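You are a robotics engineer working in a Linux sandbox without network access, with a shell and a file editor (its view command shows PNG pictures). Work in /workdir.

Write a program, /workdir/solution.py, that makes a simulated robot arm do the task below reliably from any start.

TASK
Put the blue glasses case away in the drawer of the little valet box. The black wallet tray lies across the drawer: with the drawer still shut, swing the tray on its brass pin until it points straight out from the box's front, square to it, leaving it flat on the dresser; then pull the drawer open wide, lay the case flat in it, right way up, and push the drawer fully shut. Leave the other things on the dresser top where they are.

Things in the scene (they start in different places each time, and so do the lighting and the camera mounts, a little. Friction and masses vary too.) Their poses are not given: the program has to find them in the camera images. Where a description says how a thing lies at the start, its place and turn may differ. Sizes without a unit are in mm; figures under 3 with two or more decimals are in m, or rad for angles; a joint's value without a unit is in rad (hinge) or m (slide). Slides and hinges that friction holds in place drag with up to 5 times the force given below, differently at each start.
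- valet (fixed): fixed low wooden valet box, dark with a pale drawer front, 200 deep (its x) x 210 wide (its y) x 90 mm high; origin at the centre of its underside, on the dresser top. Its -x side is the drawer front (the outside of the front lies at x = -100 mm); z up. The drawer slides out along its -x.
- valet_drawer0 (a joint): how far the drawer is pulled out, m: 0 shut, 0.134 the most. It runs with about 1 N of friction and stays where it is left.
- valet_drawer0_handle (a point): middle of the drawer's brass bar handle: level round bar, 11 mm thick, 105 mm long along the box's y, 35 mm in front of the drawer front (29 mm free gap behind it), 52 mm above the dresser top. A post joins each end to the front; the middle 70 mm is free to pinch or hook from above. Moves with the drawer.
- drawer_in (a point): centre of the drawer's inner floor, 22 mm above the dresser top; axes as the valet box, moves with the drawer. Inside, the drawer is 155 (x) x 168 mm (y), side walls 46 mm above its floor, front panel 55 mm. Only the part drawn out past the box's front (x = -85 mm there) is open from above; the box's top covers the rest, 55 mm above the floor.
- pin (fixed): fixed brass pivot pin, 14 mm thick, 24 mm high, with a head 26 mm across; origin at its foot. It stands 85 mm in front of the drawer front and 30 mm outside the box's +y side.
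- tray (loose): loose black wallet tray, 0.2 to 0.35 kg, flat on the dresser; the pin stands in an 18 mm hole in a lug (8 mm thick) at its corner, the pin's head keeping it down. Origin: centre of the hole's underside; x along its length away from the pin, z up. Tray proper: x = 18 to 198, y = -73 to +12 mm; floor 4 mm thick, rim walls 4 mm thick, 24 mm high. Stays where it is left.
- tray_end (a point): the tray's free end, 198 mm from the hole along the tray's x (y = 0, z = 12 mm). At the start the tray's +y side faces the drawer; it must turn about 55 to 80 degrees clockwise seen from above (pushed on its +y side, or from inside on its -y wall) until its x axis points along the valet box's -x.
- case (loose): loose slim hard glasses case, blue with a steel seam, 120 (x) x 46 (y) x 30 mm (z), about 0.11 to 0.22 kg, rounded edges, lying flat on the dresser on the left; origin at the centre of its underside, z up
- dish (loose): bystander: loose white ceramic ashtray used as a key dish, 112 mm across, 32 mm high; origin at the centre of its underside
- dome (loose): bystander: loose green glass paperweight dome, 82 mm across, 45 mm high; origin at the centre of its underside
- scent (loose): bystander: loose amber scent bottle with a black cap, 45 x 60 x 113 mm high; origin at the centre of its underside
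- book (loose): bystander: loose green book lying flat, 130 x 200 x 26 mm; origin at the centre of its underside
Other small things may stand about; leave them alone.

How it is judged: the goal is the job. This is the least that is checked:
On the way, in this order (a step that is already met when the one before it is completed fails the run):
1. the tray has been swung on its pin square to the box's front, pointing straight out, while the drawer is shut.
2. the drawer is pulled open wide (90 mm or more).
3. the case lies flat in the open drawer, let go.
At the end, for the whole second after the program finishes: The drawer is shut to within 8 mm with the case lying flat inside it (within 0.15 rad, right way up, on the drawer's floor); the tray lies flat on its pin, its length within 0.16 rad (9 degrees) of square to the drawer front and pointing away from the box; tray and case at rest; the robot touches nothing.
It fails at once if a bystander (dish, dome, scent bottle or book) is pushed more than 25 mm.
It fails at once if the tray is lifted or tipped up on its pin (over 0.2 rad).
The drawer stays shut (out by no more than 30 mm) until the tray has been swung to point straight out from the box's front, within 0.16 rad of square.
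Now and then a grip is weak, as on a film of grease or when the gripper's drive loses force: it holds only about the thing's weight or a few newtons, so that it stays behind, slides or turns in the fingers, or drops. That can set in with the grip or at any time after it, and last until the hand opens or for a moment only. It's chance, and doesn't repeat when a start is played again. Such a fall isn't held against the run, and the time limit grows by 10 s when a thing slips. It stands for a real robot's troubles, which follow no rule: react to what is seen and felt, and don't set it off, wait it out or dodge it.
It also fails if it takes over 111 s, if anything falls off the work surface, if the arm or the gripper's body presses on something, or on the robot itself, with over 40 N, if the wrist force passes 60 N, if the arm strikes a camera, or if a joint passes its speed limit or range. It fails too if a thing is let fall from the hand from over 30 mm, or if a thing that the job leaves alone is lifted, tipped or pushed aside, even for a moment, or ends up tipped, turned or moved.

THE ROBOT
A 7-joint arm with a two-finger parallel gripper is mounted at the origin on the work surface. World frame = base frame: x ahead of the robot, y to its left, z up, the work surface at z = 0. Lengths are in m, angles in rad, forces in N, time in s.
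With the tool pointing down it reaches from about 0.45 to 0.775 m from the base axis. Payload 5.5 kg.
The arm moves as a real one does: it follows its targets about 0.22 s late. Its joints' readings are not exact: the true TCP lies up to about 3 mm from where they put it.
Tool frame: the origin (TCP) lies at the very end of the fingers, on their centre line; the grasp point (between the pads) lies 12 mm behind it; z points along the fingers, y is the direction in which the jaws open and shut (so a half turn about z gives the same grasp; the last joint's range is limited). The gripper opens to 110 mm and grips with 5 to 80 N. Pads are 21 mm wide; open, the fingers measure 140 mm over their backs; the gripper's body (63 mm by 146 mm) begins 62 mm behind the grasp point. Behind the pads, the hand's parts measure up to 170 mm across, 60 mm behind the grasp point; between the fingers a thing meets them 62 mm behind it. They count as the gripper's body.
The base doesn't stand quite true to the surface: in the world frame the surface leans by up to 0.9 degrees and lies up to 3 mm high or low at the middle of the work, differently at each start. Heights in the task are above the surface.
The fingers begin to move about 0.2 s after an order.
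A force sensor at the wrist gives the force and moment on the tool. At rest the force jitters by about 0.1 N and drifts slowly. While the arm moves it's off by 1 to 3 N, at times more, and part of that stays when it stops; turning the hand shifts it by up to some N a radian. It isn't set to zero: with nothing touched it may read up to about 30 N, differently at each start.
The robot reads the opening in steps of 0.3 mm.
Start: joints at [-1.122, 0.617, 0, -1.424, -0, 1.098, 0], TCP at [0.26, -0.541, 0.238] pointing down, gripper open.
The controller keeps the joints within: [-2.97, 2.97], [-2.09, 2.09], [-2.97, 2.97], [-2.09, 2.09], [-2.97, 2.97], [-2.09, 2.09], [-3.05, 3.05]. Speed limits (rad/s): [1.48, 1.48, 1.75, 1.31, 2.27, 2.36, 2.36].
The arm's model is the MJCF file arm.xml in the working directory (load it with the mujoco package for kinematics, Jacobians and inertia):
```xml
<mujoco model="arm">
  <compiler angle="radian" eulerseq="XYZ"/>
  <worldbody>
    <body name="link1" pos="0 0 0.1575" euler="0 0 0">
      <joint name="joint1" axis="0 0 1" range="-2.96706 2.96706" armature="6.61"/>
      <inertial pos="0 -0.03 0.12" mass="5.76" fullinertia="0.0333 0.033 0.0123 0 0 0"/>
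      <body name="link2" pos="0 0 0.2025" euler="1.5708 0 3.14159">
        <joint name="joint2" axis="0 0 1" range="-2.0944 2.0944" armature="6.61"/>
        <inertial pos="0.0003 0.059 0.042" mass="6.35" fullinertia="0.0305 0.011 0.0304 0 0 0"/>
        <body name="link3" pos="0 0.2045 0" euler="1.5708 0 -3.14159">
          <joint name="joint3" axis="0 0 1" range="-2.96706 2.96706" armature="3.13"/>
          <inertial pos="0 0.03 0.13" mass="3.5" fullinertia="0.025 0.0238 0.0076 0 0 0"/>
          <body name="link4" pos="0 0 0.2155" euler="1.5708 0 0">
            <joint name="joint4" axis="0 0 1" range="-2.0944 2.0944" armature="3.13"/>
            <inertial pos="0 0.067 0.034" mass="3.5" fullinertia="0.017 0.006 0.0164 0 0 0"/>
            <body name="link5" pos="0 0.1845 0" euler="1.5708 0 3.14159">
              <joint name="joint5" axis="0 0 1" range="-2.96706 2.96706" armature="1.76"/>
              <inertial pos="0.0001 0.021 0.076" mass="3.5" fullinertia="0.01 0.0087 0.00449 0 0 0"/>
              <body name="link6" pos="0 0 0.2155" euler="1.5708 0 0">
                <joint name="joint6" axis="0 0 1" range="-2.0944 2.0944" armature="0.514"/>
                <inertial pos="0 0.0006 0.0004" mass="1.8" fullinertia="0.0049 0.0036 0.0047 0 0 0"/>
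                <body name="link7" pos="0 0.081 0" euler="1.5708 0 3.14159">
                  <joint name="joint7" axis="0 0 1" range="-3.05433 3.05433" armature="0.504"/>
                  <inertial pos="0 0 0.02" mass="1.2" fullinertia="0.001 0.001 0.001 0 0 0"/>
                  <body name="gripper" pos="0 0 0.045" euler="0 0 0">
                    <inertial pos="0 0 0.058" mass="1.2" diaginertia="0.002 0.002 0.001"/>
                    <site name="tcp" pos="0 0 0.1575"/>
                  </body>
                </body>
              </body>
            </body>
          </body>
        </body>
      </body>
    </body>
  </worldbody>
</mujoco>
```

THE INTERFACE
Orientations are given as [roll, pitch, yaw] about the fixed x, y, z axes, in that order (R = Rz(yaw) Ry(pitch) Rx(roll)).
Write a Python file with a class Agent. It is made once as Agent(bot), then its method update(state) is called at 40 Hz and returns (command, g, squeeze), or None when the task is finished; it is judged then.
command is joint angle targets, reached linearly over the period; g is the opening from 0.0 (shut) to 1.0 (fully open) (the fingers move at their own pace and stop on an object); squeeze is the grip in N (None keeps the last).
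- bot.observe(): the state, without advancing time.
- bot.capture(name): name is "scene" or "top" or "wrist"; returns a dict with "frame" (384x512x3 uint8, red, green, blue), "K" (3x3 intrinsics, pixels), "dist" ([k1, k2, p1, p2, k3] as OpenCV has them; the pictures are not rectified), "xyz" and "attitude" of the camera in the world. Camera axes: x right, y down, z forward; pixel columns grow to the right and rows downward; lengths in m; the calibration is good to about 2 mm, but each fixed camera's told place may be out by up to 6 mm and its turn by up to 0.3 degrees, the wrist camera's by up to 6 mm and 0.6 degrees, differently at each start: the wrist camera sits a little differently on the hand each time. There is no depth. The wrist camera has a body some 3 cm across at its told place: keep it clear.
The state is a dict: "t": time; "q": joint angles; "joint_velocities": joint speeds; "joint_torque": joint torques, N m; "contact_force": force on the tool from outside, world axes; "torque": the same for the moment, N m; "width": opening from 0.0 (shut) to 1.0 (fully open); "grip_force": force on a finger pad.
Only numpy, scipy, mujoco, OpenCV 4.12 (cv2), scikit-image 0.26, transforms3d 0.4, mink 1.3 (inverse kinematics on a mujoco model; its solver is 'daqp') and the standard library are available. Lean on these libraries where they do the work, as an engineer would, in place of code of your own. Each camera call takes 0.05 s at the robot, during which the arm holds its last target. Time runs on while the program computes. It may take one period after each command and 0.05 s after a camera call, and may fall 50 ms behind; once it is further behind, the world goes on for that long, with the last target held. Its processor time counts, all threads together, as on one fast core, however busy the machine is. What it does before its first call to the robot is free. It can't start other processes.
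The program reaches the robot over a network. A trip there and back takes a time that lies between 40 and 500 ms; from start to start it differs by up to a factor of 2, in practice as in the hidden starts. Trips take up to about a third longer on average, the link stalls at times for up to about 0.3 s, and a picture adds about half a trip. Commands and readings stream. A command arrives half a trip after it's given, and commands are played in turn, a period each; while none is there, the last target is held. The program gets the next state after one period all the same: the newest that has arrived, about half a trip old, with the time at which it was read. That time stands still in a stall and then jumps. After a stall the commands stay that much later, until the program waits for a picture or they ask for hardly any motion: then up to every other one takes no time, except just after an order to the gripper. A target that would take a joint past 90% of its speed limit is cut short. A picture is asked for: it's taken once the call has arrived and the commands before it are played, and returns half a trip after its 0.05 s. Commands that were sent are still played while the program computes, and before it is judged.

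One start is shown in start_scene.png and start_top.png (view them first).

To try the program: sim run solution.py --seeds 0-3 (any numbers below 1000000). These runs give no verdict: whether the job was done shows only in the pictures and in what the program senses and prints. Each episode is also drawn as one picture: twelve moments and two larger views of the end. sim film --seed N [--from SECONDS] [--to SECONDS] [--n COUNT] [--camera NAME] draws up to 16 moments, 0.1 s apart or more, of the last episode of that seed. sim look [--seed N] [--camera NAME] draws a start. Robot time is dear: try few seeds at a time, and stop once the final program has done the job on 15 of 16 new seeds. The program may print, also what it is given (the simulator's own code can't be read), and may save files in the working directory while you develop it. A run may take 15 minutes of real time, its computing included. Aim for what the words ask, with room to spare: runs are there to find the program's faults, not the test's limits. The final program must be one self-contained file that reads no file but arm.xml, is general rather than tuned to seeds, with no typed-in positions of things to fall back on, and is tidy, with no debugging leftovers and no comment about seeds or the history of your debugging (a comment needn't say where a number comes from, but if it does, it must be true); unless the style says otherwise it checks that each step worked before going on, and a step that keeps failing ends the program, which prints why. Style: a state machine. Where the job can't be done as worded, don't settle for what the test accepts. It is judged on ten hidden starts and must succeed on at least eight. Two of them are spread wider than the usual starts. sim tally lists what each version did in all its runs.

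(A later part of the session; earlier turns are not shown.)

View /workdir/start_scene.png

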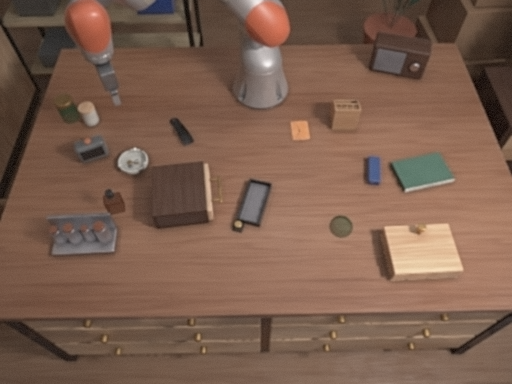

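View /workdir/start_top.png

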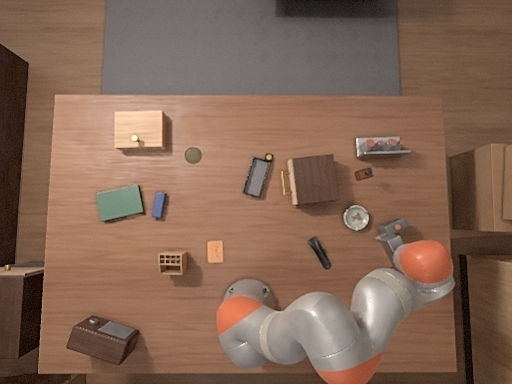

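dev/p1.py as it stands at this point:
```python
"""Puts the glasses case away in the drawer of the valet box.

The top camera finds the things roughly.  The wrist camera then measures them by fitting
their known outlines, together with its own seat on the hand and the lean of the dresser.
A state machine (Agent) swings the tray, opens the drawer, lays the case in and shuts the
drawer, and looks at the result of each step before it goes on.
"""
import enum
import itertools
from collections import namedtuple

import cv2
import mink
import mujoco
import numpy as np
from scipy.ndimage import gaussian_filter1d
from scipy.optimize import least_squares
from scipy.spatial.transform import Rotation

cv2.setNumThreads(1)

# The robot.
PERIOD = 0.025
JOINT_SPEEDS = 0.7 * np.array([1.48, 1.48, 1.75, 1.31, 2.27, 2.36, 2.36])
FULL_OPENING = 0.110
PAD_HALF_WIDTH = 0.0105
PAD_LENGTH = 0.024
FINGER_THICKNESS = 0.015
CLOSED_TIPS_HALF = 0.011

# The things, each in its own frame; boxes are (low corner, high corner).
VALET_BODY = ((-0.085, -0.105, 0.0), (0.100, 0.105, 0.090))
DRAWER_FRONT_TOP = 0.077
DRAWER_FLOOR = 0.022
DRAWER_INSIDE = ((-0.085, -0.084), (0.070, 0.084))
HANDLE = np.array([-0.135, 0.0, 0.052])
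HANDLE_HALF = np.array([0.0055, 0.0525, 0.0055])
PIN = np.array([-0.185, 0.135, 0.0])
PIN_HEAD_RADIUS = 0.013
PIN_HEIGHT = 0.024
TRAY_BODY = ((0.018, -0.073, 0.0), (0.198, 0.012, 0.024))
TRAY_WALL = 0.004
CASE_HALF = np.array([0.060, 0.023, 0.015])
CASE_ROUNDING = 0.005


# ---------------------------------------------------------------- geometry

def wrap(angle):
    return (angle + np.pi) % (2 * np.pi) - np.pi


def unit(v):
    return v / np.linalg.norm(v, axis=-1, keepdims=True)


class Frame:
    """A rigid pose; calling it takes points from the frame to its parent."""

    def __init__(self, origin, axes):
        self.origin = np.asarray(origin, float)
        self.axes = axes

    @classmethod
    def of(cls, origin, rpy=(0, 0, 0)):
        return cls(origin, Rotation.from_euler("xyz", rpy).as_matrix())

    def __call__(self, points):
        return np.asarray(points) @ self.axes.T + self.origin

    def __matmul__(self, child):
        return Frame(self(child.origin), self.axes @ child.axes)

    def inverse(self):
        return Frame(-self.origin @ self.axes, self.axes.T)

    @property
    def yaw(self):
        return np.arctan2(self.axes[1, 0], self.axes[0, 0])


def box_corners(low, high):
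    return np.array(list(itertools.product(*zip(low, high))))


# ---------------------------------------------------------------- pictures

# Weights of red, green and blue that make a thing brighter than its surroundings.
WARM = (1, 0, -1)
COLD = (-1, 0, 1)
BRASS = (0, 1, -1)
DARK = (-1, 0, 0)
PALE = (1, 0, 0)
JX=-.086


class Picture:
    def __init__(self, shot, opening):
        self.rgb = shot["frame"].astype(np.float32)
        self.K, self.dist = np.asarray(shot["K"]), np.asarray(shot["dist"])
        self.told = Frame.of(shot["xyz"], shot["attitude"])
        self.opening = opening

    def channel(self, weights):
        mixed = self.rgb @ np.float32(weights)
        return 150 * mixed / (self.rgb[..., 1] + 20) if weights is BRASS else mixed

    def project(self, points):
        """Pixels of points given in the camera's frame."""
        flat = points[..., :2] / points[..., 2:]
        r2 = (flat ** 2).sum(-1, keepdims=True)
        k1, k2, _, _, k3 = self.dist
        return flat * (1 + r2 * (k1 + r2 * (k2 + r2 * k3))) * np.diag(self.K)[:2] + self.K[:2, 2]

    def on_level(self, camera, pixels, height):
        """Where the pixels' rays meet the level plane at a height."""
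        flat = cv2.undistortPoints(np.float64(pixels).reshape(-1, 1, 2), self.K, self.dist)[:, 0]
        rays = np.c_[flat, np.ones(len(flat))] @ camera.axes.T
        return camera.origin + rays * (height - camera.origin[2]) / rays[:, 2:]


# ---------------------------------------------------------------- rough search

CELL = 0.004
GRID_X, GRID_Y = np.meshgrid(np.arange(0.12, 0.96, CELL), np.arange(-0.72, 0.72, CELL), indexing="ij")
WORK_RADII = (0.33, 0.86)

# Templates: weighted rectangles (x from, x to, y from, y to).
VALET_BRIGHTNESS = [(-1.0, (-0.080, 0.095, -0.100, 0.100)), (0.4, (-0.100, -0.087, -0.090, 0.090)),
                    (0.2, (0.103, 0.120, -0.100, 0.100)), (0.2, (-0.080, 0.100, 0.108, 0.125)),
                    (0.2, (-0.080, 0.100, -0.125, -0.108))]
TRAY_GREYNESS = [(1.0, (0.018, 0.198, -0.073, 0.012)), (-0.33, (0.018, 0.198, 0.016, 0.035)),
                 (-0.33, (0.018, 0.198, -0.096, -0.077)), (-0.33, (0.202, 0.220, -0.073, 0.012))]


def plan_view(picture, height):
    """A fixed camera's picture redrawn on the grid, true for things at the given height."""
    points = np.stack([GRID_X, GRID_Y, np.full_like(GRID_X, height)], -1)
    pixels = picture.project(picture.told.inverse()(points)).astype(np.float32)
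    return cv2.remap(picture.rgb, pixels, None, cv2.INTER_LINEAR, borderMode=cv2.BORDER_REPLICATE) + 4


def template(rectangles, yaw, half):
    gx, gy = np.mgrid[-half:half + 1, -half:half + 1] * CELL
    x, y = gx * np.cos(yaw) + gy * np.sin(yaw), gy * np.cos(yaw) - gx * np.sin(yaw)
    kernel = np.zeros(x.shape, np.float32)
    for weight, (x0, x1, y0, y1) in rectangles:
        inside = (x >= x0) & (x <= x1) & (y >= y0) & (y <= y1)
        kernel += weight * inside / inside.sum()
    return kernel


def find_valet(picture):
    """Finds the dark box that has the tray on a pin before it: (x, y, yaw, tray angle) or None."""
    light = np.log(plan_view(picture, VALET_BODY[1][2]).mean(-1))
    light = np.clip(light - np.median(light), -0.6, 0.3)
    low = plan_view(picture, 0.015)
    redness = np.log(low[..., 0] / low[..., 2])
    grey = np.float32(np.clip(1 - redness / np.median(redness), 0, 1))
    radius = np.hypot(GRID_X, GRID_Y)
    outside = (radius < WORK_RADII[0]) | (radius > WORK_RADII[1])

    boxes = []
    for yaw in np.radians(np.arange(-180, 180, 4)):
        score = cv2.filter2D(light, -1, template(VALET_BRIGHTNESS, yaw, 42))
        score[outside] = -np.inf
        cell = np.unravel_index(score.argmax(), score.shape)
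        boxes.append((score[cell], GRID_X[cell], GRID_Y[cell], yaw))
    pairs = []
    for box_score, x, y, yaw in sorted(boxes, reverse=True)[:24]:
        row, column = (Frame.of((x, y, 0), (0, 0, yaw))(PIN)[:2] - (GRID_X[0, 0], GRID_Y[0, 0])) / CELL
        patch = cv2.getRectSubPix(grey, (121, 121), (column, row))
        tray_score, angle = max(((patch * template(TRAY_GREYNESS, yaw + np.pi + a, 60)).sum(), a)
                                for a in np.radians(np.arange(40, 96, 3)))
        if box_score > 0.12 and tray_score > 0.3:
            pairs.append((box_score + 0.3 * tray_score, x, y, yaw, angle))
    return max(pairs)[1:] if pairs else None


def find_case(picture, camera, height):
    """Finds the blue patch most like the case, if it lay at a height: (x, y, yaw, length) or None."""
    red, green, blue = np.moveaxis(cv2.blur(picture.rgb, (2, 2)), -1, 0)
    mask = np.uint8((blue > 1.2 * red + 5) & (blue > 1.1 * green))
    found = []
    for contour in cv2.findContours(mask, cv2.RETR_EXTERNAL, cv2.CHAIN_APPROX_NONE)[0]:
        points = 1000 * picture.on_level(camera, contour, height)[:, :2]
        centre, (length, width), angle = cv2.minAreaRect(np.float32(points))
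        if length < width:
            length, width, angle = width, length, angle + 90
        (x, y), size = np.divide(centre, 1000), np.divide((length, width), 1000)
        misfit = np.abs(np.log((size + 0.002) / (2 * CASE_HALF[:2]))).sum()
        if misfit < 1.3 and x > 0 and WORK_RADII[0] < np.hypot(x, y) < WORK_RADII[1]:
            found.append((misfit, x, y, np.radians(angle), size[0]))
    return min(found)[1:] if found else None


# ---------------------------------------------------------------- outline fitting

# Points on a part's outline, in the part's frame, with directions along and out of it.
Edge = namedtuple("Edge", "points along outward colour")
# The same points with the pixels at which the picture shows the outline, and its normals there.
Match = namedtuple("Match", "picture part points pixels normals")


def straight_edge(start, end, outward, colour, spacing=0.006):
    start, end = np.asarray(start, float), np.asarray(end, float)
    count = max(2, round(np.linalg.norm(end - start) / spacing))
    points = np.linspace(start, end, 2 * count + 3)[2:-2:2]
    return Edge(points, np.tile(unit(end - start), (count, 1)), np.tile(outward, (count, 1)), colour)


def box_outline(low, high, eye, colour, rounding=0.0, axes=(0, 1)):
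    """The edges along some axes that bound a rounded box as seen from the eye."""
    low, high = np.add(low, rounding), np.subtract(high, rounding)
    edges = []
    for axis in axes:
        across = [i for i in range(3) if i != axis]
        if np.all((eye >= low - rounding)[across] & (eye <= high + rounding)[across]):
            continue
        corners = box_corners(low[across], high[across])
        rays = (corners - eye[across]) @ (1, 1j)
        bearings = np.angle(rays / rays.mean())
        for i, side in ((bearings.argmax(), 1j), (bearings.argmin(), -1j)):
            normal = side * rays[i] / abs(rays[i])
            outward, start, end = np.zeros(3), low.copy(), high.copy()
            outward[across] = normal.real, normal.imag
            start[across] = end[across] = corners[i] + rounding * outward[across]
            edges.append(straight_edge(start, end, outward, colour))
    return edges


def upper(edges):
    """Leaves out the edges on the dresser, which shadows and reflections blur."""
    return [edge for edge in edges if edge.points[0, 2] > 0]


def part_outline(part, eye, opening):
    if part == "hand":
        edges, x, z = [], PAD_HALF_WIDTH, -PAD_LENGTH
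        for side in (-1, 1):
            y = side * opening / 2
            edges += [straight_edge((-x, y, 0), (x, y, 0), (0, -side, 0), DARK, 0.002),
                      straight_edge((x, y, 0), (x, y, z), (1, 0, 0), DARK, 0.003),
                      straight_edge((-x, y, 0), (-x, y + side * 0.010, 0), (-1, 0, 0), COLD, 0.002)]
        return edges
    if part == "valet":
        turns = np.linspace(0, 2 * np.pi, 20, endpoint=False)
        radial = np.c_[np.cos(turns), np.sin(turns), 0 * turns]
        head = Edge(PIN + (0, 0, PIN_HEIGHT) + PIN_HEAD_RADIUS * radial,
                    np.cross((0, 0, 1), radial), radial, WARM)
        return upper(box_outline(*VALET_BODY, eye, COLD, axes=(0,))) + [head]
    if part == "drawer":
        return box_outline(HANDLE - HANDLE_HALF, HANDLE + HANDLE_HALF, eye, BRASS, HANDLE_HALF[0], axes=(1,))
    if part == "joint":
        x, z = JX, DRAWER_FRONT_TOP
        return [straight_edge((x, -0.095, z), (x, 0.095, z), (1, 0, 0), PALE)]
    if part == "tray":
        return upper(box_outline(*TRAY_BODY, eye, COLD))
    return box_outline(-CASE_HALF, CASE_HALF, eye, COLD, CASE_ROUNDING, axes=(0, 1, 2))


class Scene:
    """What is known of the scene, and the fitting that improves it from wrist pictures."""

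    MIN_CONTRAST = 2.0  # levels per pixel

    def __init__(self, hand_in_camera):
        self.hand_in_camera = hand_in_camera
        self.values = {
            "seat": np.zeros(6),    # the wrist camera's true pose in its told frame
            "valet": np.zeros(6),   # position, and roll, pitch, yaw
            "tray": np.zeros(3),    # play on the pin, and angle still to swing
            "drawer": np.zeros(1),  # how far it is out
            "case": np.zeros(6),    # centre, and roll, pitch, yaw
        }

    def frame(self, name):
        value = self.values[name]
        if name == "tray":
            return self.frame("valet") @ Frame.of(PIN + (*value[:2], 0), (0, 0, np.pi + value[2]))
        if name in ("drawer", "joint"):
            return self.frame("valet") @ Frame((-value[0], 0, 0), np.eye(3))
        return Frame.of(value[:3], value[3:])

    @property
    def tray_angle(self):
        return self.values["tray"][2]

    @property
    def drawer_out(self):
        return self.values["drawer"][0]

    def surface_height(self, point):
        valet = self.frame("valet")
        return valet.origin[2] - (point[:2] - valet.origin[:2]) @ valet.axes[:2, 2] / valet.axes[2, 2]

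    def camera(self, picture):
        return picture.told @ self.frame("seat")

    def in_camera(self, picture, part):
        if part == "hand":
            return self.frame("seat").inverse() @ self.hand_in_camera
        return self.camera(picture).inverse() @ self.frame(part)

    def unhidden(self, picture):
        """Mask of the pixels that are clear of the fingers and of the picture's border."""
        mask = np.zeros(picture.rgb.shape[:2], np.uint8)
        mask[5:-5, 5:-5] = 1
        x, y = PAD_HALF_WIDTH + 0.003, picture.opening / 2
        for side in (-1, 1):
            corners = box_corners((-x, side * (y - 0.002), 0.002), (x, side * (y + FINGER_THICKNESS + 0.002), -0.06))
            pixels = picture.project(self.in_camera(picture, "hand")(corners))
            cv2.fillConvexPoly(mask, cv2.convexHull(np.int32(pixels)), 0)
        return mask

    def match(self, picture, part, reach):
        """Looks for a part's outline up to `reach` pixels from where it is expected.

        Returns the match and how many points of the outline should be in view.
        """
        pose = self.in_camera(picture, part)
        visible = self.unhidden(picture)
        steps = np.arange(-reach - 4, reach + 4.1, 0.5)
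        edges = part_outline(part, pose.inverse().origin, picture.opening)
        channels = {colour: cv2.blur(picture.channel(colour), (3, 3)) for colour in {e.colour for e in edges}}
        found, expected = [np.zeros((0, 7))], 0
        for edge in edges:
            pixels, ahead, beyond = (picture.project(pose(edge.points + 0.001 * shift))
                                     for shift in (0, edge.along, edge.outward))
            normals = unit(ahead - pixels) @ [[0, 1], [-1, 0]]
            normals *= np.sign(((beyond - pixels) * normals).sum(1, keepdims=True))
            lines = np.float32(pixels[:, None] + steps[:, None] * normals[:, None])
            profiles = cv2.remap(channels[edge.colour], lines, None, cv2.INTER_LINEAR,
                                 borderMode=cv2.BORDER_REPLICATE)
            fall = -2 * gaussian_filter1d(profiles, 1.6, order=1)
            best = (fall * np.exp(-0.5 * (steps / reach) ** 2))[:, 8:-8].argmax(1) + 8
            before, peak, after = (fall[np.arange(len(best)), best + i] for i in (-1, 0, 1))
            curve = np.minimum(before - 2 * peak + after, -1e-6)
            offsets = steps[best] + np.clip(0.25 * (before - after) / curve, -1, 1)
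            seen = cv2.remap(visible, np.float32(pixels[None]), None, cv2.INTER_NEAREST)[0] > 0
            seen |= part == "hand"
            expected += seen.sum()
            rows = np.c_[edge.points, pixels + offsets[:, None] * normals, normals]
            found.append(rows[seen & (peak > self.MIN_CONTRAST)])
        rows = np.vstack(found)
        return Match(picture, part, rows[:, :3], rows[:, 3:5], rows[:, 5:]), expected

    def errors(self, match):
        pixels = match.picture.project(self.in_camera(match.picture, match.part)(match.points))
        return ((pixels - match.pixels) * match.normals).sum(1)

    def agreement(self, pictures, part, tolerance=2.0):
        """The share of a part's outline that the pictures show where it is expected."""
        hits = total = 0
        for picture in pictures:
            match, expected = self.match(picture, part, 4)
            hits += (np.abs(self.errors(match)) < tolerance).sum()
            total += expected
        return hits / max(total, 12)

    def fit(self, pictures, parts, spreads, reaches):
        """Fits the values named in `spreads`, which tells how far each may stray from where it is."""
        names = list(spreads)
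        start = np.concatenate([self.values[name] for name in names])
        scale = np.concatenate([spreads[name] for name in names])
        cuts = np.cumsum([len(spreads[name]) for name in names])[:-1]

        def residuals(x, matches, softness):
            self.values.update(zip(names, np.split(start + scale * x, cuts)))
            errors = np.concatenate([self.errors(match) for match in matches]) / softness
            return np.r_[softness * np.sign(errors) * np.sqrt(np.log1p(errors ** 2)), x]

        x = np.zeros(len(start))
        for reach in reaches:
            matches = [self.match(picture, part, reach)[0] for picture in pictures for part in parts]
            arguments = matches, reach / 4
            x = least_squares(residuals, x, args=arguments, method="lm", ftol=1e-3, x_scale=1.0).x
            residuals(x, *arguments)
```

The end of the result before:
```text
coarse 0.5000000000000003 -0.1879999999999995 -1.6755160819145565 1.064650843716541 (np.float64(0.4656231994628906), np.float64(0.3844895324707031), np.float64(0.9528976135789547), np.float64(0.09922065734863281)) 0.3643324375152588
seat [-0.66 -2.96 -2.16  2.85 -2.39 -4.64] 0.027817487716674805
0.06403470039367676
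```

```bash
cd /workdir; python dev/t1.py 2>&1 | tail -5
```

```text
  File "<string>", line 375, in fit
  File "<string>", line 321, in match
  File "<string>", line 303, in in_camera
  File "<string>", line 278, in frame
KeyError: 'joint'
```

```bash
cd /workdir; sed -i 's/        value = self.values\[name\]/        value = self.values["drawer" if name=="joint" else name]/' dev/p1.py; python dev/t1.py 2>/dev/null
```

```text
coarse 0.5000000000000003 -0.1879999999999995 -1.6755160819145565 1.064650843716541 (np.float64(0.4656231994628906), np.float64(0.3844895324707031), np.float64(0.9528976135789547), np.float64(0.09922065734863281)) 0.3838493824005127
seat [-0.66 -2.96 -2.16  2.85 -2.39 -4.64] 0.032607078552246094
0.07090497016906738
tz -1.088113534797597 {'seat': array([-0.59, -3.23, -2.1 ,  1.05, -2.78, -4.79]), 'valet': array([  493.7 ,  -196.31,    -2.77,    -4.27,     4.32, -1689.47]), 'tray': array([   0.55,    0.46, 1063.09]), 'drawer': array([0.])} 0.1586599349975586
tz -0.8111972154581812 {'seat': array([-0.36, -3.07, -2.11,  1.97, -3.76, -3.35]), 'valet': array([  493.36,  -195.81,    -3.07,    -3.31,     6.25, -1692.24]), 'tray': array([   0.58,    0.36, 1064.2 ]), 'drawer': array([0.])} 0.28548550605773926
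hand [((0.89), (0.21), (0.31)), ((0.89), (0.24), (0.32)), ((1.0), (-0.14), (0.28))]
valet [((1.0), (0.42), (0.61)), ((0.58), (0.17), (0.25)), ((1.0), (-0.2), (0.59))]
tray [((1.0), (0.13), (0.15)), ((0.58), (-0.74), (0.29)), ((0.9), (-0.21), (1.23))]
drawer [((0.75), (-1.32), (0.32)), ((0.69), (-0.03), (0.34)), ((0.69), (-0.7), (1.08))]
joint [((1.0), (0.1), (0.26)), ((1.0), (0.15), (0.18)), ((1.0), (-0.31), (0.12))]
touch z -0.8111972154581812
case [460.19 383.88  10.37  -1.04  55.33 961.09] 9.52672672469281 1.0 0.20923145065235502
case [459.98 384.25  12.63  -1.36  38.08 962.86] 11.783183585423801 0.9814814814814815 0.7091615050090295
coarse 0.42800000000000027 -0.20799999999999952 -1.6755160819145565 0.9599310885968813 (np.float64(0.46898202514648435), np.float64(0.29212493896484376), np.float64(0.021385759878040932), np.float64(0.10632817077636719)) 0.3547844886779785
seat [-1.56 -2.28  0.93  4.06  0.51  7.8 ] 0.03077387809753418
0.06958317756652832
tz 2.642334754818349 {'seat': array([-2.79, -2.39,  0.94,  3.43,  7.28,  6.52]), 'valet': array([  418.96,  -214.71,     0.12,    -7.1 ,     6.36, -1712.8 ]), 'tray': array([   0.37,    0.38, 1005.74]), 'drawer': array([0.])} 0.1588120460510254
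tz 3.1530283875882015 {'seat': array([-2.57, -2.11,  0.95,  5.12,  6.27,  8.19]), 'valet': array([  418.43,  -213.87,    -0.16,    -9.01,     8.4 , -1717.72]), 'tray': array([   0.42,    0.34, 1009.32]), 'drawer': array([0.])} 0.2794184684753418
hand [((0.89), (0.4), (0.59)), ((0.98), (0.37), (0.87)), ((1.0), (-0.31), (0.47))]
valet [((1.0), (0.63), (0.47)), ((0.33), (0.53), (0.51)), ((1.0), (-0.14), (0.94))]
tray [((1.0), (-0.01), (0.23)), ((0.25), (-0.82), (0.02)), ((0.89), (-0.1), (1.24))]
drawer [((0.97), (-1.07), (0.2)), ((0.91), (-0.14), (0.91)), ((0.69), (-1.01), (1.01))]
joint [((0.88), (-0.47), (1.45)), ((1.0), (0.15), (0.13)), ((1.0), (-0.46), (0.23))]
touch z 3.1530283875882015
case [460.76 291.79  11.66   0.17 -26.4  111.16] 7.279415149607913 1.0 0.43508734946741723
case [459.09 291.7   13.98   0.14 -38.16 110.87] 9.581328016086049 0.8518518518518519 0.9607169551424174
coarse 0.5400000000000004 -0.34399999999999964 -1.53588974175501 1.2217304763960306 (np.float64(0.4349113159179688), np.float64(0.269847900390625), np.float64(0.046797969652929476), np.float64(0.1030829849243164)) 0.3571038246154785
seat [-0.34  0.66  2.44  2.78  1.82  2.51] 0.028038501739501953
0.05826902389526367
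tz -4.143316494301936 {'seat': array([-0.86,  0.74,  2.41,  3.55,  4.84,  1.81]), 'valet': array([  544.19,  -347.27,    -3.88,     4.48,     0.  , -1543.44]), 'tray': array([   0.41,    0.46, 1207.88]), 'drawer': array([0.])} 0.13744640350341797
tz -4.552916872280147 {'seat': array([-0.72,  1.06,  2.36,  5.56,  4.12,  2.52]), 'valet': array([  544.26,  -347.02,    -4.48,     6.16,     0.9 , -1544.15]), 'tray': array([   0.26,    0.36, 1208.1 ]), 'drawer': array([0.])} 0.24344086647033691
hand [((1.0), (0.22), (0.32)), ((0.8), (0.29), (0.4)), ((1.0), (-0.09), (0.27))]
valet [((1.0), (0.17), (0.46)), ((0.0), (nan), (nan)), ((1.0), (0.25), (0.6))]
tray [((1.0), (0.02), (0.19)), ((0.33), (-0.66), (0.07)), ((0.9), (-0.36), (1.21))]
drawer [((0.97), (-0.41), (0.24)), ((0.94), (0.33), (0.22)), ((0.94), (0.25), (0.25))]
joint [((1.0), (0.04), (0.22)), ((1.0), (0.36), (0.27)), ((1.0), (-0.16), (0.17))]
touch z -4.552916872280147
case [432.31 277.53   3.9    0.98  12.28  90.88] 8.406014280706598 1.0 0.27007287148934633
case [430.77 277.73   5.66   0.   -11.02  90.1 ] 10.172451460140232 0.9629629629629629 0.5626138319822558
coarse 0.5760000000000004 -0.2879999999999996 -1.3962634015954636 1.1693705988362009 (np.float64(0.3991649475097656), np.float64(0.19397933959960936), np.float64(2.070786012882075), np.float64(0.10546236419677735)) 0.3410975933074951
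seat [ 3.76 -1.5   0.13  2.72  2.12  2.92] 0.0292055606842041
0.06885790824890137
tz -0.899920446915023 {'seat': array([ 3.87, -1.53,  0.27,  2.38,  1.38,  3.07]), 'valet': array([  582.95,  -300.74,     0.03,   -14.51,    -5.46, -1431.37]), 'tray': array([   0.23,    0.08, 1212.77]), 'drawer': array([0.])} 0.15555906295776367
tz -0.622091941207042 {'seat': array([ 4.22, -1.17,  0.2 ,  4.15,  0.03,  5.61]), 'valet': array([  582.48,  -300.37,    -0.43,   -15.95,    -3.47, -1434.86]), 'tray': array([   0.13,    0.02, 1214.19]), 'drawer': array([0.])} 0.27118849754333496
hand [((0.93), (0.22), (0.47)), ((0.83), (0.15), (1.21)), ((0.96), (-0.12), (0.57))]
valet [((1.0), (0.11), (0.53)), ((0.0), (nan), (nan)), ((0.93), (0.23), (0.79))]
tray [((1.0), (0.03), (0.22)), ((1.0), (-0.16), (0.48)), ((0.91), (-0.14), (1.1))]
drawer [((1.0), (0.54), (0.42)), ((0.97), (0.71), (0.38)), ((0.97), (0.63), (0.45))]
joint [((1.0), (-0.08), (0.22)), ((1.0), (0.35), (0.13)), ((1.0), (-0.19), (0.11))]
touch z -0.622091941207042
case [ 405.09  185.11    9.98    0.91  -30.62 2064.14] 10.416152287273409 1.0 0.3625261949003105
case [ 404.42  186.06   11.81   -0.79   -6.37 2061.97] 12.23708286441323 1.0 0.4462208320400132
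```

```bash
cd /workdir; python - <<'E'
s=open('dev/p1.py').read()
s=s.replace('''    if part == "joint":
        x, z = JX, DRAWER_FRONT_TOP
        return [straight_edge((x, -0.095, z), (x, 0.095, z), (1, 0, 0), PALE)]
''','')
s=s.replace("\nJX=-.086","").replace('if name in ("drawer", "joint"):','if name == "drawer":').replace('self.values["drawer" if name=="joint" else name]','self.values[name]')
s=s.replace('''        return upper(box_outline(*VALET_BODY, eye, COLD, axes=(0,))) + [head]''','''        x, z = VALET_BODY[0][0] - 0.001, DRAWER_FRONT_TOP
        shut_front = straight_edge((x, -0.095, z), (x, 0.095, z), (1, 0, 0), PALE)
        return upper(box_outline(*VALET_BODY, eye, COLD, axes=(0,))) + [head, shut_front]''')
s=s.replace("CASE_ROUNDING = 0.005","CASE_ROUNDING = 0.006\nCASE_SEAM = 0.0005  # how far the seam stands out from the blue shell")
s=s.replace("return box_outline(-CASE_HALF, CASE_HALF, eye, COLD, CASE_ROUNDING, axes=(0, 1, 2))","shell = CASE_HALF - (CASE_SEAM, CASE_SEAM, 0)\n    return box_outline(-shell, shell, eye, COLD, CASE_ROUNDING, axes=(0, 1, 2))")
s=s.replace("DRAWER_FLOOR = 0.022","DRAWER_SIDE_TOP = 0.068\nDRAWER_FLOOR = 0.022\nDRAWER_TRAVEL = 0.134")
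s=s.replace("CLOSED_TIPS_HALF = 0.011\n","BODY_HEIGHT = 0.072  # from the fingertips to the hand's wide parts\n")
s+='''
    def scan(self, picture, part, index, candidates):
        """Sets one of a part's values to the candidate that best explains the picture."""
        def score(candidate):
            self.values[part][index] = candidate
            return self.agreement([picture], part, tolerance=4.0)

        self.values[part][index] = max(candidates, key=score)

    def measure_valet(self, pictures, finger_pictures):
        """Fits the camera's seat, the valet and the tray; tells whether the pictures bear it out."""
        seat = [0.004] * 3 + [0.006] * 3
        self.fit(finger_pictures + pictures, ["hand"], {"seat": seat}, (25, 8, 4))
        self.fit(pictures, ["valet", "tray"],
                 {"valet": [0.02, 0.02, 0.005, 1e-4, 1e-4, 0.1], "tray": [1e-4, 1e-4, 0.1]}, (30, 12))
        parts = ["hand", "valet", "tray", "drawer"]
        self.fit(pictures, parts, {"seat": seat, "valet": [0.02, 0.02, 0.01, 0.01, 0.01, 0.1],
                                   "tray": [0.002, 0.002, 0.1]}, (8, 4))
        return all(self.agreement(pictures, part, tolerance=3.0) > 0.55 for part in parts)

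    def measure_tray(self, picture):
        self.values["tray"][:2] = 0
        self.scan(picture, "tray", 2, np.radians(np.arange(-24, 90, 1.5)))
        self.fit([picture], ["tray"], {"tray": [0.003, 0.003, 0.1]}, (10, 4))
        return self.agreement([picture], "tray", tolerance=3.0) > 0.5

    def measure_drawer(self, picture):
        self.scan(picture, "drawer", 0, np.arange(0, DRAWER_TRAVEL + 0.002, 0.003))
        self.fit([picture], ["drawer"], {"drawer": [0.01]}, (6, 4))
        return self.agreement([picture], "drawer", tolerance=3.0) > 0.5

    def measure_case(self, picture):
        """Finds the case in the picture, however it lies; tells whether it was found."""
        camera = self.camera(picture)
        fits = []
        for height in (0.025, 0.050, 0.075, 0.100):
            patch = find_case(picture, camera, height)
            if patch is None:
                continue
            x, y, yaw, _ = patch
            for roll in (0, np.pi / 2):
                self.values["case"] = np.array([x, y, height - 0.01, roll, 0, yaw])
                self.fit([picture], ["case"], {"case": [0.02, 0.02, 0.03, 0.05, 0.3, 0.2]}, (16, 8, 4))
                fits.append((self.agreement([picture], "case"), self.values["case"]))
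                if fits[-1][0] > 0.85:
                    return True
        if fits:
            score, self.values["case"] = max(fits, key=lambda fit: fit[0])
            return score > 0.5
        return False

    def case_tilt(self):
        return np.arccos(min(1.0, abs(self.frame("case").axes[2, 2])))

    def case_is_stowed(self):
        case = self.frame("drawer").inverse() @ self.frame("case")
        corners = case(box_corners(-CASE_HALF, CASE_HALF))[:, :2]
        low, high = DRAWER_INSIDE
        inside = np.all((corners > np.subtract(low, 0.005)) & (corners < np.add(high, 0.005)))
        return inside and abs(case.origin[2] - DRAWER_FLOOR - CASE_HALF[2]) < 0.008 and self.case_tilt() < 0.2

    def obstacle_height(self, points):
        """The highest top of the dresser, valet, drawer or tray under any of the points."""
        (x0, y0), (x1, y1) = DRAWER_INSIDE
        (tx0, ty0, _), (tx1, ty1, rim) = TRAY_BODY
        solids = [
            ("valet", *VALET_BODY),
            ("valet", PIN - PIN_HEAD_RADIUS, PIN + (PIN_HEAD_RADIUS, PIN_HEAD_RADIUS, PIN_HEIGHT)),
            ("drawer", (x0, y0), (x1, y1, DRAWER_FLOOR)),
            ("drawer", (x0, y0 - 0.01), (x1, y0, DRAWER_SIDE_TOP)),
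            ("drawer", (x0, y1), (x1, y1 + 0.01, DRAWER_SIDE_TOP)),
            ("drawer", (x0 - 0.015, -0.105), (x0, 0.105, DRAWER_FRONT_TOP)),
            ("drawer", HANDLE - HANDLE_HALF, HANDLE + HANDLE_HALF + (0.03, 0, 0)),
            ("tray", (tx0, ty0), (tx1, ty1, TRAY_WALL)),
            ("tray", (tx0, ty0), (tx1, ty0 + TRAY_WALL, rim)),
            ("tray", (tx0, ty1 - TRAY_WALL), (tx1, ty1, rim)),
            ("tray", (tx0, ty0), (tx0 + TRAY_WALL, ty1, rim)),
            ("tray", (tx1 - TRAY_WALL, ty0), (tx1, ty1, rim)),
        ]
        top = 0.0
        for part, low, high in solids:
            local = self.frame(part).inverse()(points)[:, :2]
            if np.all((local > np.subtract(low[:2], 0.002)) & (local < np.add(high[:2], 0.002)), axis=1).any():
                top = max(top, high[2])
        return top + self.surface_height(points.mean(0))
'''
open('dev/p1.py','w').write(s)
E
cat > dev/p2.py <<'E'


# ---------------------------------------------------------------- the arm

def hand_pose(point, yaw, either_way=False):
    """(x, y, z, yaw) of the downward hand, the yaw taken on the turn that suits the last joint."""
    neutral = np.arctan2(point[1], point[0]) + np.pi
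    turn = wrap(2 * (yaw - neutral)) / 2 if either_way else wrap(yaw - neutral)
    return np.array([*point, neutral + turn])


def raised(pose, height):
    return pose + (0, 0, height, 0)


class Kinematics:
    def __init__(self):
        model = mujoco.MjModel.from_xml_path("arm.xml")
        self.configuration = mink.Configuration(model)
        self.tcp = mink.FrameTask("tcp", "site", position_cost=1.0, orientation_cost=0.05)
        self.elbow_up = mink.PostureTask(model, cost=[0, 0, 0.02, 0, 0, 0, 0])
        self.elbow_up.set_target(np.zeros(model.nq))
        self.limits = [mink.ConfigurationLimit(model, min_distance_from_limits=0.025)]

    def forward(self, q):
        self.configuration.update(q)
        pose = self.configuration.get_transform_frame_to_world("tcp", "site")
        return Frame(pose.translation().copy(), pose.rotation().as_matrix())

    def inverse(self, q, pose):
        self.configuration.update(q)
        self.tcp.set_target(mink.SE3.from_rotation_and_translation(
            mink.SO3.from_rpy_radians(np.pi, 0, pose[3]), pose[:3]))
        for _ in range(10):
            step = mink.solve_ik(self.configuration, [self.tcp, self.elbow_up], 1.0, "daqp",
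                                 damping=1e-4, limits=self.limits)
            self.configuration.integrate_inplace(step, 1.0)
            if np.abs(step).max() < 2e-3:
                break
        return self.configuration.q.copy()

    def plan(self, q, poses, speed):
        """Joint targets, one per period, along straight lines through the poses with rounded corners."""
        joints, times = [q], [0.0]
        for start, end in zip(poses, poses[1:]):
            length = np.linalg.norm((end - start)[:3])
            count = 1 + int(max(length / 0.015, abs(end[3] - start[3]) / 0.12))
            for pose in np.linspace(start, end, count + 1)[1:]:
                joints.append(self.inverse(joints[-1], pose))
                joint_time = np.max(np.abs(joints[-1] - joints[-2]) / JOINT_SPEEDS)
                times.append(times[-1] + max(length / count / speed, joint_time, 1e-4))
        window = np.hanning(18)[1:-1]
        ticks = np.arange(-len(window), times[-1] / PERIOD + len(window)) * PERIOD
        return np.column_stack([np.convolve(np.interp(ticks, times, joint), window / window.sum(), "valid")
                                for joint in np.transpose(joints)])


# ---------------------------------------------------------------- the job

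class State(enum.Enum):
    SURVEY = "survey"
    MEASURE = "measure"
    SWING_TRAY = "swing_tray"
    CHECK_TRAY = "check_tray"
    OPEN_DRAWER = "open_drawer"
    CHECK_OPEN = "check_open"
    FIND_CASE = "find_case"
    SEARCH_CASE = "search_case"
    PICK_CASE = "pick_case"
    LAY_CASE = "lay_case"
    SHUT_DRAWER = "shut_drawer"
    CHECK_SHUT = "check_shut"
    DONE = "done"
    FAILED = "failed"


class StepFailed(Exception):
    """A step did not work; `retry` is the state to go on from, or None for the same one."""

    def __init__(self, reason, retry=None):
        super().__init__(reason)
        self.retry = retry


MAX_FAILURES = 4  # of any one state

FAST, SLOW, GENTLE = 0.40, 0.10, 0.04  # m/s
FORCE_LIMIT = 28.0
CLEAR_HEIGHT = 0.115  # fingertips clear the valet

TRAY_TOLERANCE = np.radians(3)
TRAY_PUSH_RADIUS = 0.145
TRAY_PUSH_HEIGHT = 0.012
DRAWER_OPEN = 0.127
DRAWER_OPEN_ENOUGH = 0.115
DRAWER_SHUT_ENOUGH = 0.003
HANDLE_OPENING = 0.027
HANDLE_SQUEEZE = 10.0
CASE_OPENING = 0.059
CASE_SQUEEZE = 25.0
LAYING_SQUEEZE = 8.0
CASE_GRIP_HEIGHT = 0.008  # of the fingertips above the case's underside
CASE_LIFT = 0.045


class Agent:
    """Each state is a generator method that yields once a period and returns the next state."""

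    def __init__(self, bot):
        self.bot = bot
        self.kinematics = Kinematics()
        self.reading = self.target = self.pose = self.home = self.scene = None
        self.opening, self.squeeze = FULL_OPENING, HANDLE_SQUEEZE
        self.first_picture = None
        self.grip_height = CASE_GRIP_HEIGHT
        self.stowed = False
        self.machine = self.run()

    def update(self, state):
        self.reading = state
        try:
            next(self.machine)
        except StopIteration:
            return None
        return self.target, self.opening / FULL_OPENING, self.squeeze

    def run(self):
        self.target = np.array(self.reading["q"])
        hand = self.kinematics.forward(self.target)
        self.pose = self.home = hand_pose(hand.origin, hand.yaw)
        self.first_picture = self.capture("wrist")
        self.scene = Scene(self.first_picture.told.inverse() @ hand)

        failures = dict.fromkeys(State, 0)
        state = State.SURVEY
        while state not in (State.DONE, State.FAILED):
            try:
                state = yield from getattr(self, state.value)()
            except StepFailed as failure:
                failures[state] += 1
                print(f"{self.reading['t']:.1f} s, {state.value}: {failure}")
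                if failures[state] >= MAX_FAILURES or failure.retry is State.FAILED:
                    print(f"Giving up in {state.value}: {failure}")
                    state = State.FAILED
                else:
                    state = failure.retry or state
        if state is State.DONE:
            print(f"Done: tray {np.degrees(self.scene.tray_angle):.1f} degrees from square, "
                  f"drawer out by {1000 * self.scene.drawer_out:.1f} mm.")

    # -------- motions and senses

    @property
    def width(self):
        return self.reading["width"] * FULL_OPENING

    def holds_case(self):
        return abs(self.width - 2 * CASE_HALF[1]) < 0.007

    def move(self, *poses, speed=FAST, carrying=False):
        """Takes the hand through the poses; stops on a collision or if the carried case is lost."""
        start_force = np.array(self.reading["contact_force"])
        path = self.kinematics.plan(self.target, [self.pose, *poses], speed)
        for self.target in path:
            yield
            if np.linalg.norm(self.reading["contact_force"] - start_force) > FORCE_LIMIT:
                yield from self.halt(back_to=self.reading["q"])
                raise StepFailed("the hand ran into something", State.FAILED if carrying else None)
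            if carrying and self.width < 0.025:
                yield from self.halt(back_to=self.target)
                raise StepFailed("the case slipped out of the fingers", State.FIND_CASE)
        self.pose = poses[-1]

    def halt(self, back_to):
        steps = 4 + int(np.max(np.abs(back_to - self.target) / JOINT_SPEEDS) / PERIOD)
        for self.target in np.linspace(self.target, back_to, steps):
            yield
        hand = self.kinematics.forward(self.target)
        self.pose = hand_pose(hand.origin, hand.yaw)

    def settle(self):
        """Waits until the readings show the arm at its target."""
        for _ in range(round(2.5 / PERIOD)):
            yield
            if np.abs(self.reading["q"] - self.target).max() < 6e-4:
                return

    def travel(self, pose):
        """Goes to a pose from above, clear of everything on the way."""
        height = max(pose[2], CLEAR_HEIGHT)
        if self.pose[2] < CLEAR_HEIGHT - 0.005:
            yield from self.move(raised(self.pose, CLEAR_HEIGHT - self.pose[2]), speed=2 * SLOW)
        yield from self.move(raised(pose, height - pose[2]))
        if pose[2] < height:
            yield from self.wait_for_fingers()
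            yield from self.settle()
            yield from self.move(pose, speed=SLOW)
        yield from self.settle()

    def wait_for_fingers(self):
        for _ in range(round(3.0 / PERIOD)):
            if abs(self.width - self.opening) < 0.002:
                return
            yield
        raise StepFailed("the fingers did not reach their opening")

    def release(self, opening):
        self.opening = opening
        yield from self.wait_for_fingers()

    def grip(self, squeeze):
        """Closes the fingers and waits until they have stopped."""
        before, widths = self.width, []
        self.opening, self.squeeze = 0.0, squeeze
        for _ in range(round(3.0 / PERIOD)):
            yield
            widths.append((self.reading["t"], self.width))
            earlier = [width for t, width in widths if t < self.reading["t"] - 0.15]
            if earlier and self.width < before - 0.002 and abs(earlier[-1] - self.width) < 0.0005:
                return

    def capture(self, name):
        return Picture(self.bot.capture(name), self.width)

    def look_from(self, pose):
        """Takes a wrist picture with the fingers wide open."""
        if self.pose[2] < CLEAR_HEIGHT - 0.005:
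            yield from self.move(raised(self.pose, CLEAR_HEIGHT - self.pose[2]), speed=2 * SLOW)
        self.opening = FULL_OPENING
        yield from self.travel(pose)
        yield from self.wait_for_fingers()
        return self.capture("wrist")

    def valet_pose(self, point, turn=-np.pi / 2):
        """A hand pose given in the valet's frame; by default the jaws open along the drawer's run."""
        valet = self.scene.frame("valet")
        return hand_pose(valet(point), valet.yaw + turn)

    def handle_pose(self, out):
        return self.valet_pose(HANDLE - (out, 0, 0.010))

    def take_handle(self):
        self.opening = HANDLE_OPENING
        yield from self.travel(self.handle_pose(self.scene.drawer_out))
        yield from self.grip(HANDLE_SQUEEZE)
        if abs(self.width - 2 * HANDLE_HALF[0]) > 0.005:
            yield from self.release(HANDLE_OPENING)
            raise StepFailed("the fingers missed the handle", State.CHECK_SHUT if self.stowed else State.CHECK_OPEN)

    # -------- the states

    def survey(self):
        yield from self.travel(self.home)
        picture = self.capture("top")
        valet = find_valet(picture)
        case = find_case(picture, picture.told, 0.025)
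        if valet is None or case is None:
            raise StepFailed("the top camera does not show the " + ("case" if valet else "valet and tray"))
        self.scene.values.update(seat=np.zeros(6),
                                 valet=np.array([*valet[:2], 0, 0, 0, valet[2]]),
                                 tray=np.array([0, 0, valet[3]]),
                                 case=np.array([*case[:2], CASE_HALF[2], 0, 0, case[2]]))
        return State.MEASURE

    def measure(self):
        pictures = []
        for point, turn in (((-0.17, 0.04, 0.20), 0.0), ((-0.14, 0.05, 0.24), -np.pi / 2)):
            pictures.append((yield from self.look_from(self.valet_pose(point, turn))))
        if not self.scene.measure_valet(pictures, [self.first_picture]):
            raise StepFailed("the wrist pictures do not match the valet and tray", State.SURVEY)
        return State.SWING_TRAY

    def swing_tray(self):
        """Pushes the +y wall round with shut fingers: from outside, or from inside to go back."""
        valet, start = self.scene.frame("valet"), self.scene.tray_angle
        side = 1 if start > 0 else -1
        wall = TRAY_BODY[1][1] - (0 if start > 0 else TRAY_WALL)
        # The pin takes part of the push, so the hole's play is taken up in its direction.
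        contact = wall + side * (PAD_HALF_WIDTH - 0.002)

        def pose(angle, gap=0.0):
            tray = Frame.of(PIN, (0, 0, np.pi + angle))
            point = tray((TRAY_PUSH_RADIUS, contact + side * gap, TRAY_PUSH_HEIGHT))
            return hand_pose(valet(point), valet.yaw - np.pi / 2 + angle)

        self.opening = 0.0
        yield from self.travel(pose(start, gap=0.012))
        arc = np.linspace(start, 0, 2 + int(abs(start) / 0.06))
        yield from self.move(pose(start), speed=GENTLE)
        yield from self.move(*map(pose, arc[1:]), speed=0.07)
        yield from self.move(pose(0, gap=0.010), speed=SLOW)
        return State.CHECK_TRAY

    def check_tray(self):
        picture = yield from self.look_from(self.valet_pose((-0.24, 0.11, 0.20)))
        if not self.scene.measure_tray(picture):
            raise StepFailed("the tray is not to be seen on its pin")
        if abs(self.scene.tray_angle) > TRAY_TOLERANCE:
            raise StepFailed(f"the tray is {np.degrees(self.scene.tray_angle):.1f} degrees from square",
                             State.SWING_TRAY)
        return State.DONE if self.stowed else State.OPEN_DRAWER

    def open_drawer(self):
        yield from self.take_handle()
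        yield from self.move(self.handle_pose(DRAWER_OPEN), speed=0.08)
        yield from self.settle()
        yield from self.release(HANDLE_OPENING)
        return State.CHECK_OPEN

    def check_open(self):
        picture = yield from self.look_from(self.valet_pose((-0.22, 0.0, 0.17)))
        if not self.scene.measure_drawer(picture):
            raise StepFailed("the handle is not to be seen")
        if self.scene.drawer_out < DRAWER_OPEN_ENOUGH:
            raise StepFailed(f"the drawer is out by only {1000 * self.scene.drawer_out:.0f} mm", State.OPEN_DRAWER)
        return State.FIND_CASE

    def find_case(self):
        """Looks at the case from right above it, and decides what is still to do with it."""
        for _ in range(3):
            case = self.scene.frame("case")
            view = hand_pose((*case.origin[:2], case.origin[2] + 0.11), case.yaw, either_way=True)
            if not self.scene.measure_case((yield from self.look_from(view))):
                raise StepFailed("the case is not where it was expected", State.SEARCH_CASE)
            seen = self.scene.frame("case")
            if np.linalg.norm(seen.origin - case.origin) < 0.025 and abs(np.sin(seen.yaw - case.yaw)) < 0.3:
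                break
        if self.scene.case_is_stowed():
            self.stowed = True
            return State.SHUT_DRAWER
        if self.scene.case_tilt() > 1.0:
            raise StepFailed("the case has tumbled, and its top can't be told from its underside", State.FAILED)
        return State.PICK_CASE

    def search_case(self):
        """Moves the arm out of the way and looks for the case with the fixed cameras."""
        yield from self.move(raised(self.pose, self.home[2] - self.pose[2]))
        yield from self.travel(self.home)
        for name in ("top", "scene"):
            picture = self.capture(name)
            case = find_case(picture, picture.told, 0.035)
            if case is not None:
                self.scene.values["case"] = np.array([*case[:2], 0.035, 0, 0, case[2]])
                return State.FIND_CASE
        raise StepFailed("no camera shows the case")

    def choose_grip(self):
        """The grip nearest the case's middle that leaves the hand room: (pose, height on the case)."""
        case = self.scene.frame("case")
        across = CASE_OPENING / 2 + np.linspace(0, FINGER_THICKNESS, 4)
        fingers = np.array([(x, side * y, 0) for x in np.linspace(-PAD_HALF_WIDTH, PAD_HALF_WIDTH, 5)
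                            for y in across for side in (-1, 1)])
        body = box_corners((-0.032, -0.085, 0), (0.032, 0.085, 0))
        for along in (0, 0.01, -0.01, 0.02, -0.02, 0.03, -0.03):
            hand = Frame.of(case((along, 0, 0)), (0, 0, case.yaw))
            underside = hand.origin[2] - CASE_HALF[2]
            height = max(underside + CASE_GRIP_HEIGHT,
                         self.scene.obstacle_height(hand(fingers)) + 0.005,
                         self.scene.obstacle_height(hand(body)) + 0.005 - BODY_HEIGHT)
            if height - underside < 0.020:
                return hand_pose((*hand.origin[:2], height), case.yaw, either_way=True), height - underside
        raise StepFailed("there is no room for the fingers beside the case", State.FIND_CASE)

    def pick_case(self):
        grip, self.grip_height = self.choose_grip()
        self.opening = CASE_OPENING
        yield from self.travel(grip)
        yield from self.grip(CASE_SQUEEZE)
        if not self.holds_case():
            yield from self.release(CASE_OPENING)
            raise StepFailed("the fingers did not close on the case's width", State.FIND_CASE)
        yield from self.move(raised(grip, CASE_LIFT), speed=SLOW, carrying=True)
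        yield from self.settle()

        picture, lying = self.capture("wrist"), self.scene.values["case"]
        lifted = lying + (0, 0, CASE_LIFT, 0, 0, 0)
        self.scene.values["case"] = lifted
        self.scene.fit([picture], ["case"], {"case": [0.002, 0.002, 0.01, 0.02, 0.2, 0.02]}, (24, 10, 4))
        shift = self.scene.values["case"] - lifted
        firm = abs(shift[2]) < 0.006 and abs(shift[4]) < 0.2 and self.scene.agreement([picture], "case", 3.0) > 0.5
        self.scene.values["case"] = lying
        if not (firm and self.holds_case()):
            if self.holds_case():
                yield from self.set_down(grip)
            raise StepFailed("the case slipped in the fingers", State.FIND_CASE)
        return State.LAY_CASE

    def set_down(self, pose):
        """Lowers the case with so light a grip that it slides in the fingers rather than being pressed."""
        self.squeeze = LAYING_SQUEEZE
        yield from self.move(raised(pose, 0.02), speed=SLOW, carrying=True)
        yield from self.move(pose, speed=GENTLE, carrying=True)
        yield from self.settle()
        yield from self.release(CASE_OPENING)

    def lay_case(self):
        middle = VALET_BODY[0][0] - self.scene.drawer_out / 2 - 0.004
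        place = self.valet_pose((middle, 0, DRAWER_FLOOR + self.grip_height))
        above = raised(place, DRAWER_FRONT_TOP - DRAWER_FLOOR + 0.022)
        # Stay low over the open dresser, and be at full height well before the handle.
        distance = np.linalg.norm((above - self.pose)[:2])
        risen = self.pose + (above - self.pose) * max(0.0, 1 - 0.19 / max(distance, 0.01))
        risen[2:] = max(above[2], self.pose[2]), above[3] if distance > 0.19 else self.pose[3]
        try:
            yield from self.move(risen, above, speed=0.25, carrying=True)
            yield from self.settle()
            yield from self.set_down(place)
        finally:
            hand = self.kinematics.forward(self.reading["q"])
            self.scene.values["case"] = np.array([*hand.origin[:2], 0.035, 0, 0, hand.yaw])
        return State.FIND_CASE

    def shut_drawer(self):
        yield from self.take_handle()
        yield from self.move(self.handle_pose(0.003), speed=0.08)
        yield from self.settle()
        f0 = self.reading["contact_force"].copy()
        for out in np.arange(0.0025, -0.0031, -0.0005):
            yield from self.move(self.handle_pose(out))
            for _ in range(16): yield
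            f = self.scene.frame("valet").axes.T @ (self.reading["contact_force"] - f0)
            print(round(out*1e3,1), f.round(1), round(self.width*1e3,1), round(self.reading["grip_force"],1))
            if abs(f[0]) > 24: break
        yield from self.release(HANDLE_OPENING)
        return State.CHECK_SHUT

    def check_shut(self):
        picture = yield from self.look_from(self.valet_pose((-0.17, 0.0, 0.17)))
        if not self.scene.measure_drawer(picture):
            raise StepFailed("the handle is not to be seen")
        if self.scene.drawer_out > DRAWER_SHUT_ENOUGH:
            raise StepFailed(f"the drawer is still out by {1000 * self.scene.drawer_out:.0f} mm", State.SHUT_DRAWER)
        return State.CHECK_TRAY
E
cat > dev/dbg.py <<'E'


# ---- development wrapper
import pickle,time,os
np.set_printoptions(precision=1,suppress=True,linewidth=200)
_A=Agent
class Agent(_A):
    def __init__(s,bot):
        s.id='%d_%d'%(time.time()%1e6,os.getpid());s.dir='/workdir/data/r_'+s.id;os.makedirs(s.dir,exist_ok=True);s.n=0;s.log=[];s.st=''
        super().__init__(bot);print('id',s.id)
        for st in State:
            if hasattr(s,st.value): setattr(s,st.value,s.wrap(st.value,getattr(s,st.value)))
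    def wrap(s,name,f):
        def g():
            s.st=name;i=len(s.log)
            try: r=yield from f()
            finally:
                v=s.scene.values;F=np.array([l[1]['contact_force'] for l in s.log[i:]] or [[0,0,0]])
                x={'measure':lambda:(v['seat']*1e3,v['valet']*1e3,np.degrees(v['tray'][2:])),'check_tray':lambda:(v['tray'][:2]*1e3,np.degrees(v['tray'][2:])),'check_open':lambda:v['drawer']*1e3,'check_shut':lambda:v['drawer']*1e3,
                   'find_case':lambda:((s.scene.frame('drawer').inverse()(v['case'][:3]))*1e3,np.degrees(v['case'][3:]))}.get(name,lambda:'')()
                print('  %.1f %s dF=%.0f'%(s.reading['t'],name,np.linalg.norm(F-F[0],axis=1).max()),str(x).replace('array',''))
                pickle.dump(s.log[i:],open(s.dir+'/log_%05d_%s.pkl'%(i,name),'wb'))
            return r
        return g
    def capture(s,name):
        shot=s.bot.capture(name);s.n+=1
        pickle.dump((shot,s.width,s.reading,s.scene and (dict(s.scene.values),s.scene.hand_in_camera.origin,s.scene.hand_in_camera.axes)),open(s.dir+'/pic_%02d_%s.pkl'%(s.n,s.st),'wb'))
        return Picture(shot,s.width)
    def update(s,st):
        r=super().update(st);s.log.append((s.st,st,r));return r
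E
cat dev/p1.py dev/p2.py > solution.py; cat solution.py dev/dbg.py > dev/run.py; sim run dev/run.py --seeds 1
```

```text
seed 1: ran (82.66 s, 0.64 s of it while the program computed)
  peaks (forces smoothed over 0.04 s; joint_speed as a share of its limit): {'wrist_N': 21.03, 'joint_speed': 0.7}
  printed:
    id 217943_8581
      1.1 survey dF=0 
      7.1 measure dF=4 (([ 4. , -1.6,  0.3,  2.2,  0.8,  3.2]), ([  582.9,  -300.8,    -0.1,   -15.4,    -4.7, -1430.9]), ([69.5]))
      15.8 swing_tray dF=3 
      18.2 check_tray dF=3 (([0.9, 1.4]), ([0.3]))
      27.8 open_drawer dF=19 
      29.9 check_open dF=3 [126.2]
      32.6 find_case dF=3 (([-379.7, -108.7,   16.1]), ([ -0.6,   0.8, 118.3]))
      41.4 pick_case dF=11 
    41.4 s, pick_case: the case slipped in the fingers
      43.4 find_case dF=2 (([-380.5, -108.8,   16. ]), ([ -0.2,   2.6, 118.3]))
      49.0 pick_case dF=3 
      55.2 lay_case dF=3 
      57.3 find_case dF=2 (([-26.2,  -1.1,  33.3]), ([ 0.3, -0.2,  8.2]))
    2.5 [-0.2 -0.1 -0.2] 10.7 10.0
    2.0 [-0.1 -0.2 -0.3] 10.7 10.0
    1.5 [-0.2 -0.  -0.1] 10.7 10.0
    1.0 [ 0.1 -0.3  0.1] 10.7 10.0
    0.5 [-0.1 -0.1 -0. ] 10.7 10.0
    0.0 [-3.5 -0.3  1.2] 10.7 10.0
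    -0.5 [-8.7 -0.5  3. ] 10.7 10.0
    -1.0 [-13.7  -0.8   5.3] 10.7 10.0
    -1.5 [-17.6  -0.9   6.6] 11.0 10.0
    -2.0 [-17.6  -1.    6.3] 11.8 10.0
    -2.5 [-17.7  -0.8   6.2] 13.0 10.0
    -3.0 [-17.6  -1.1   6.1] 14.1 10.0
      76.8 shut_drawer dF=21 
      78.9 check_shut dF=3 [0.5]
      80.8 check_tray dF=3 (([0.8, 1.4]), ([0.3]))
    Done: tray 0.3 degrees from square, drawer out by 0.5 mm.
seed 1 drawn, picture: /workdir/pics/film_10_1.png
1 run
```

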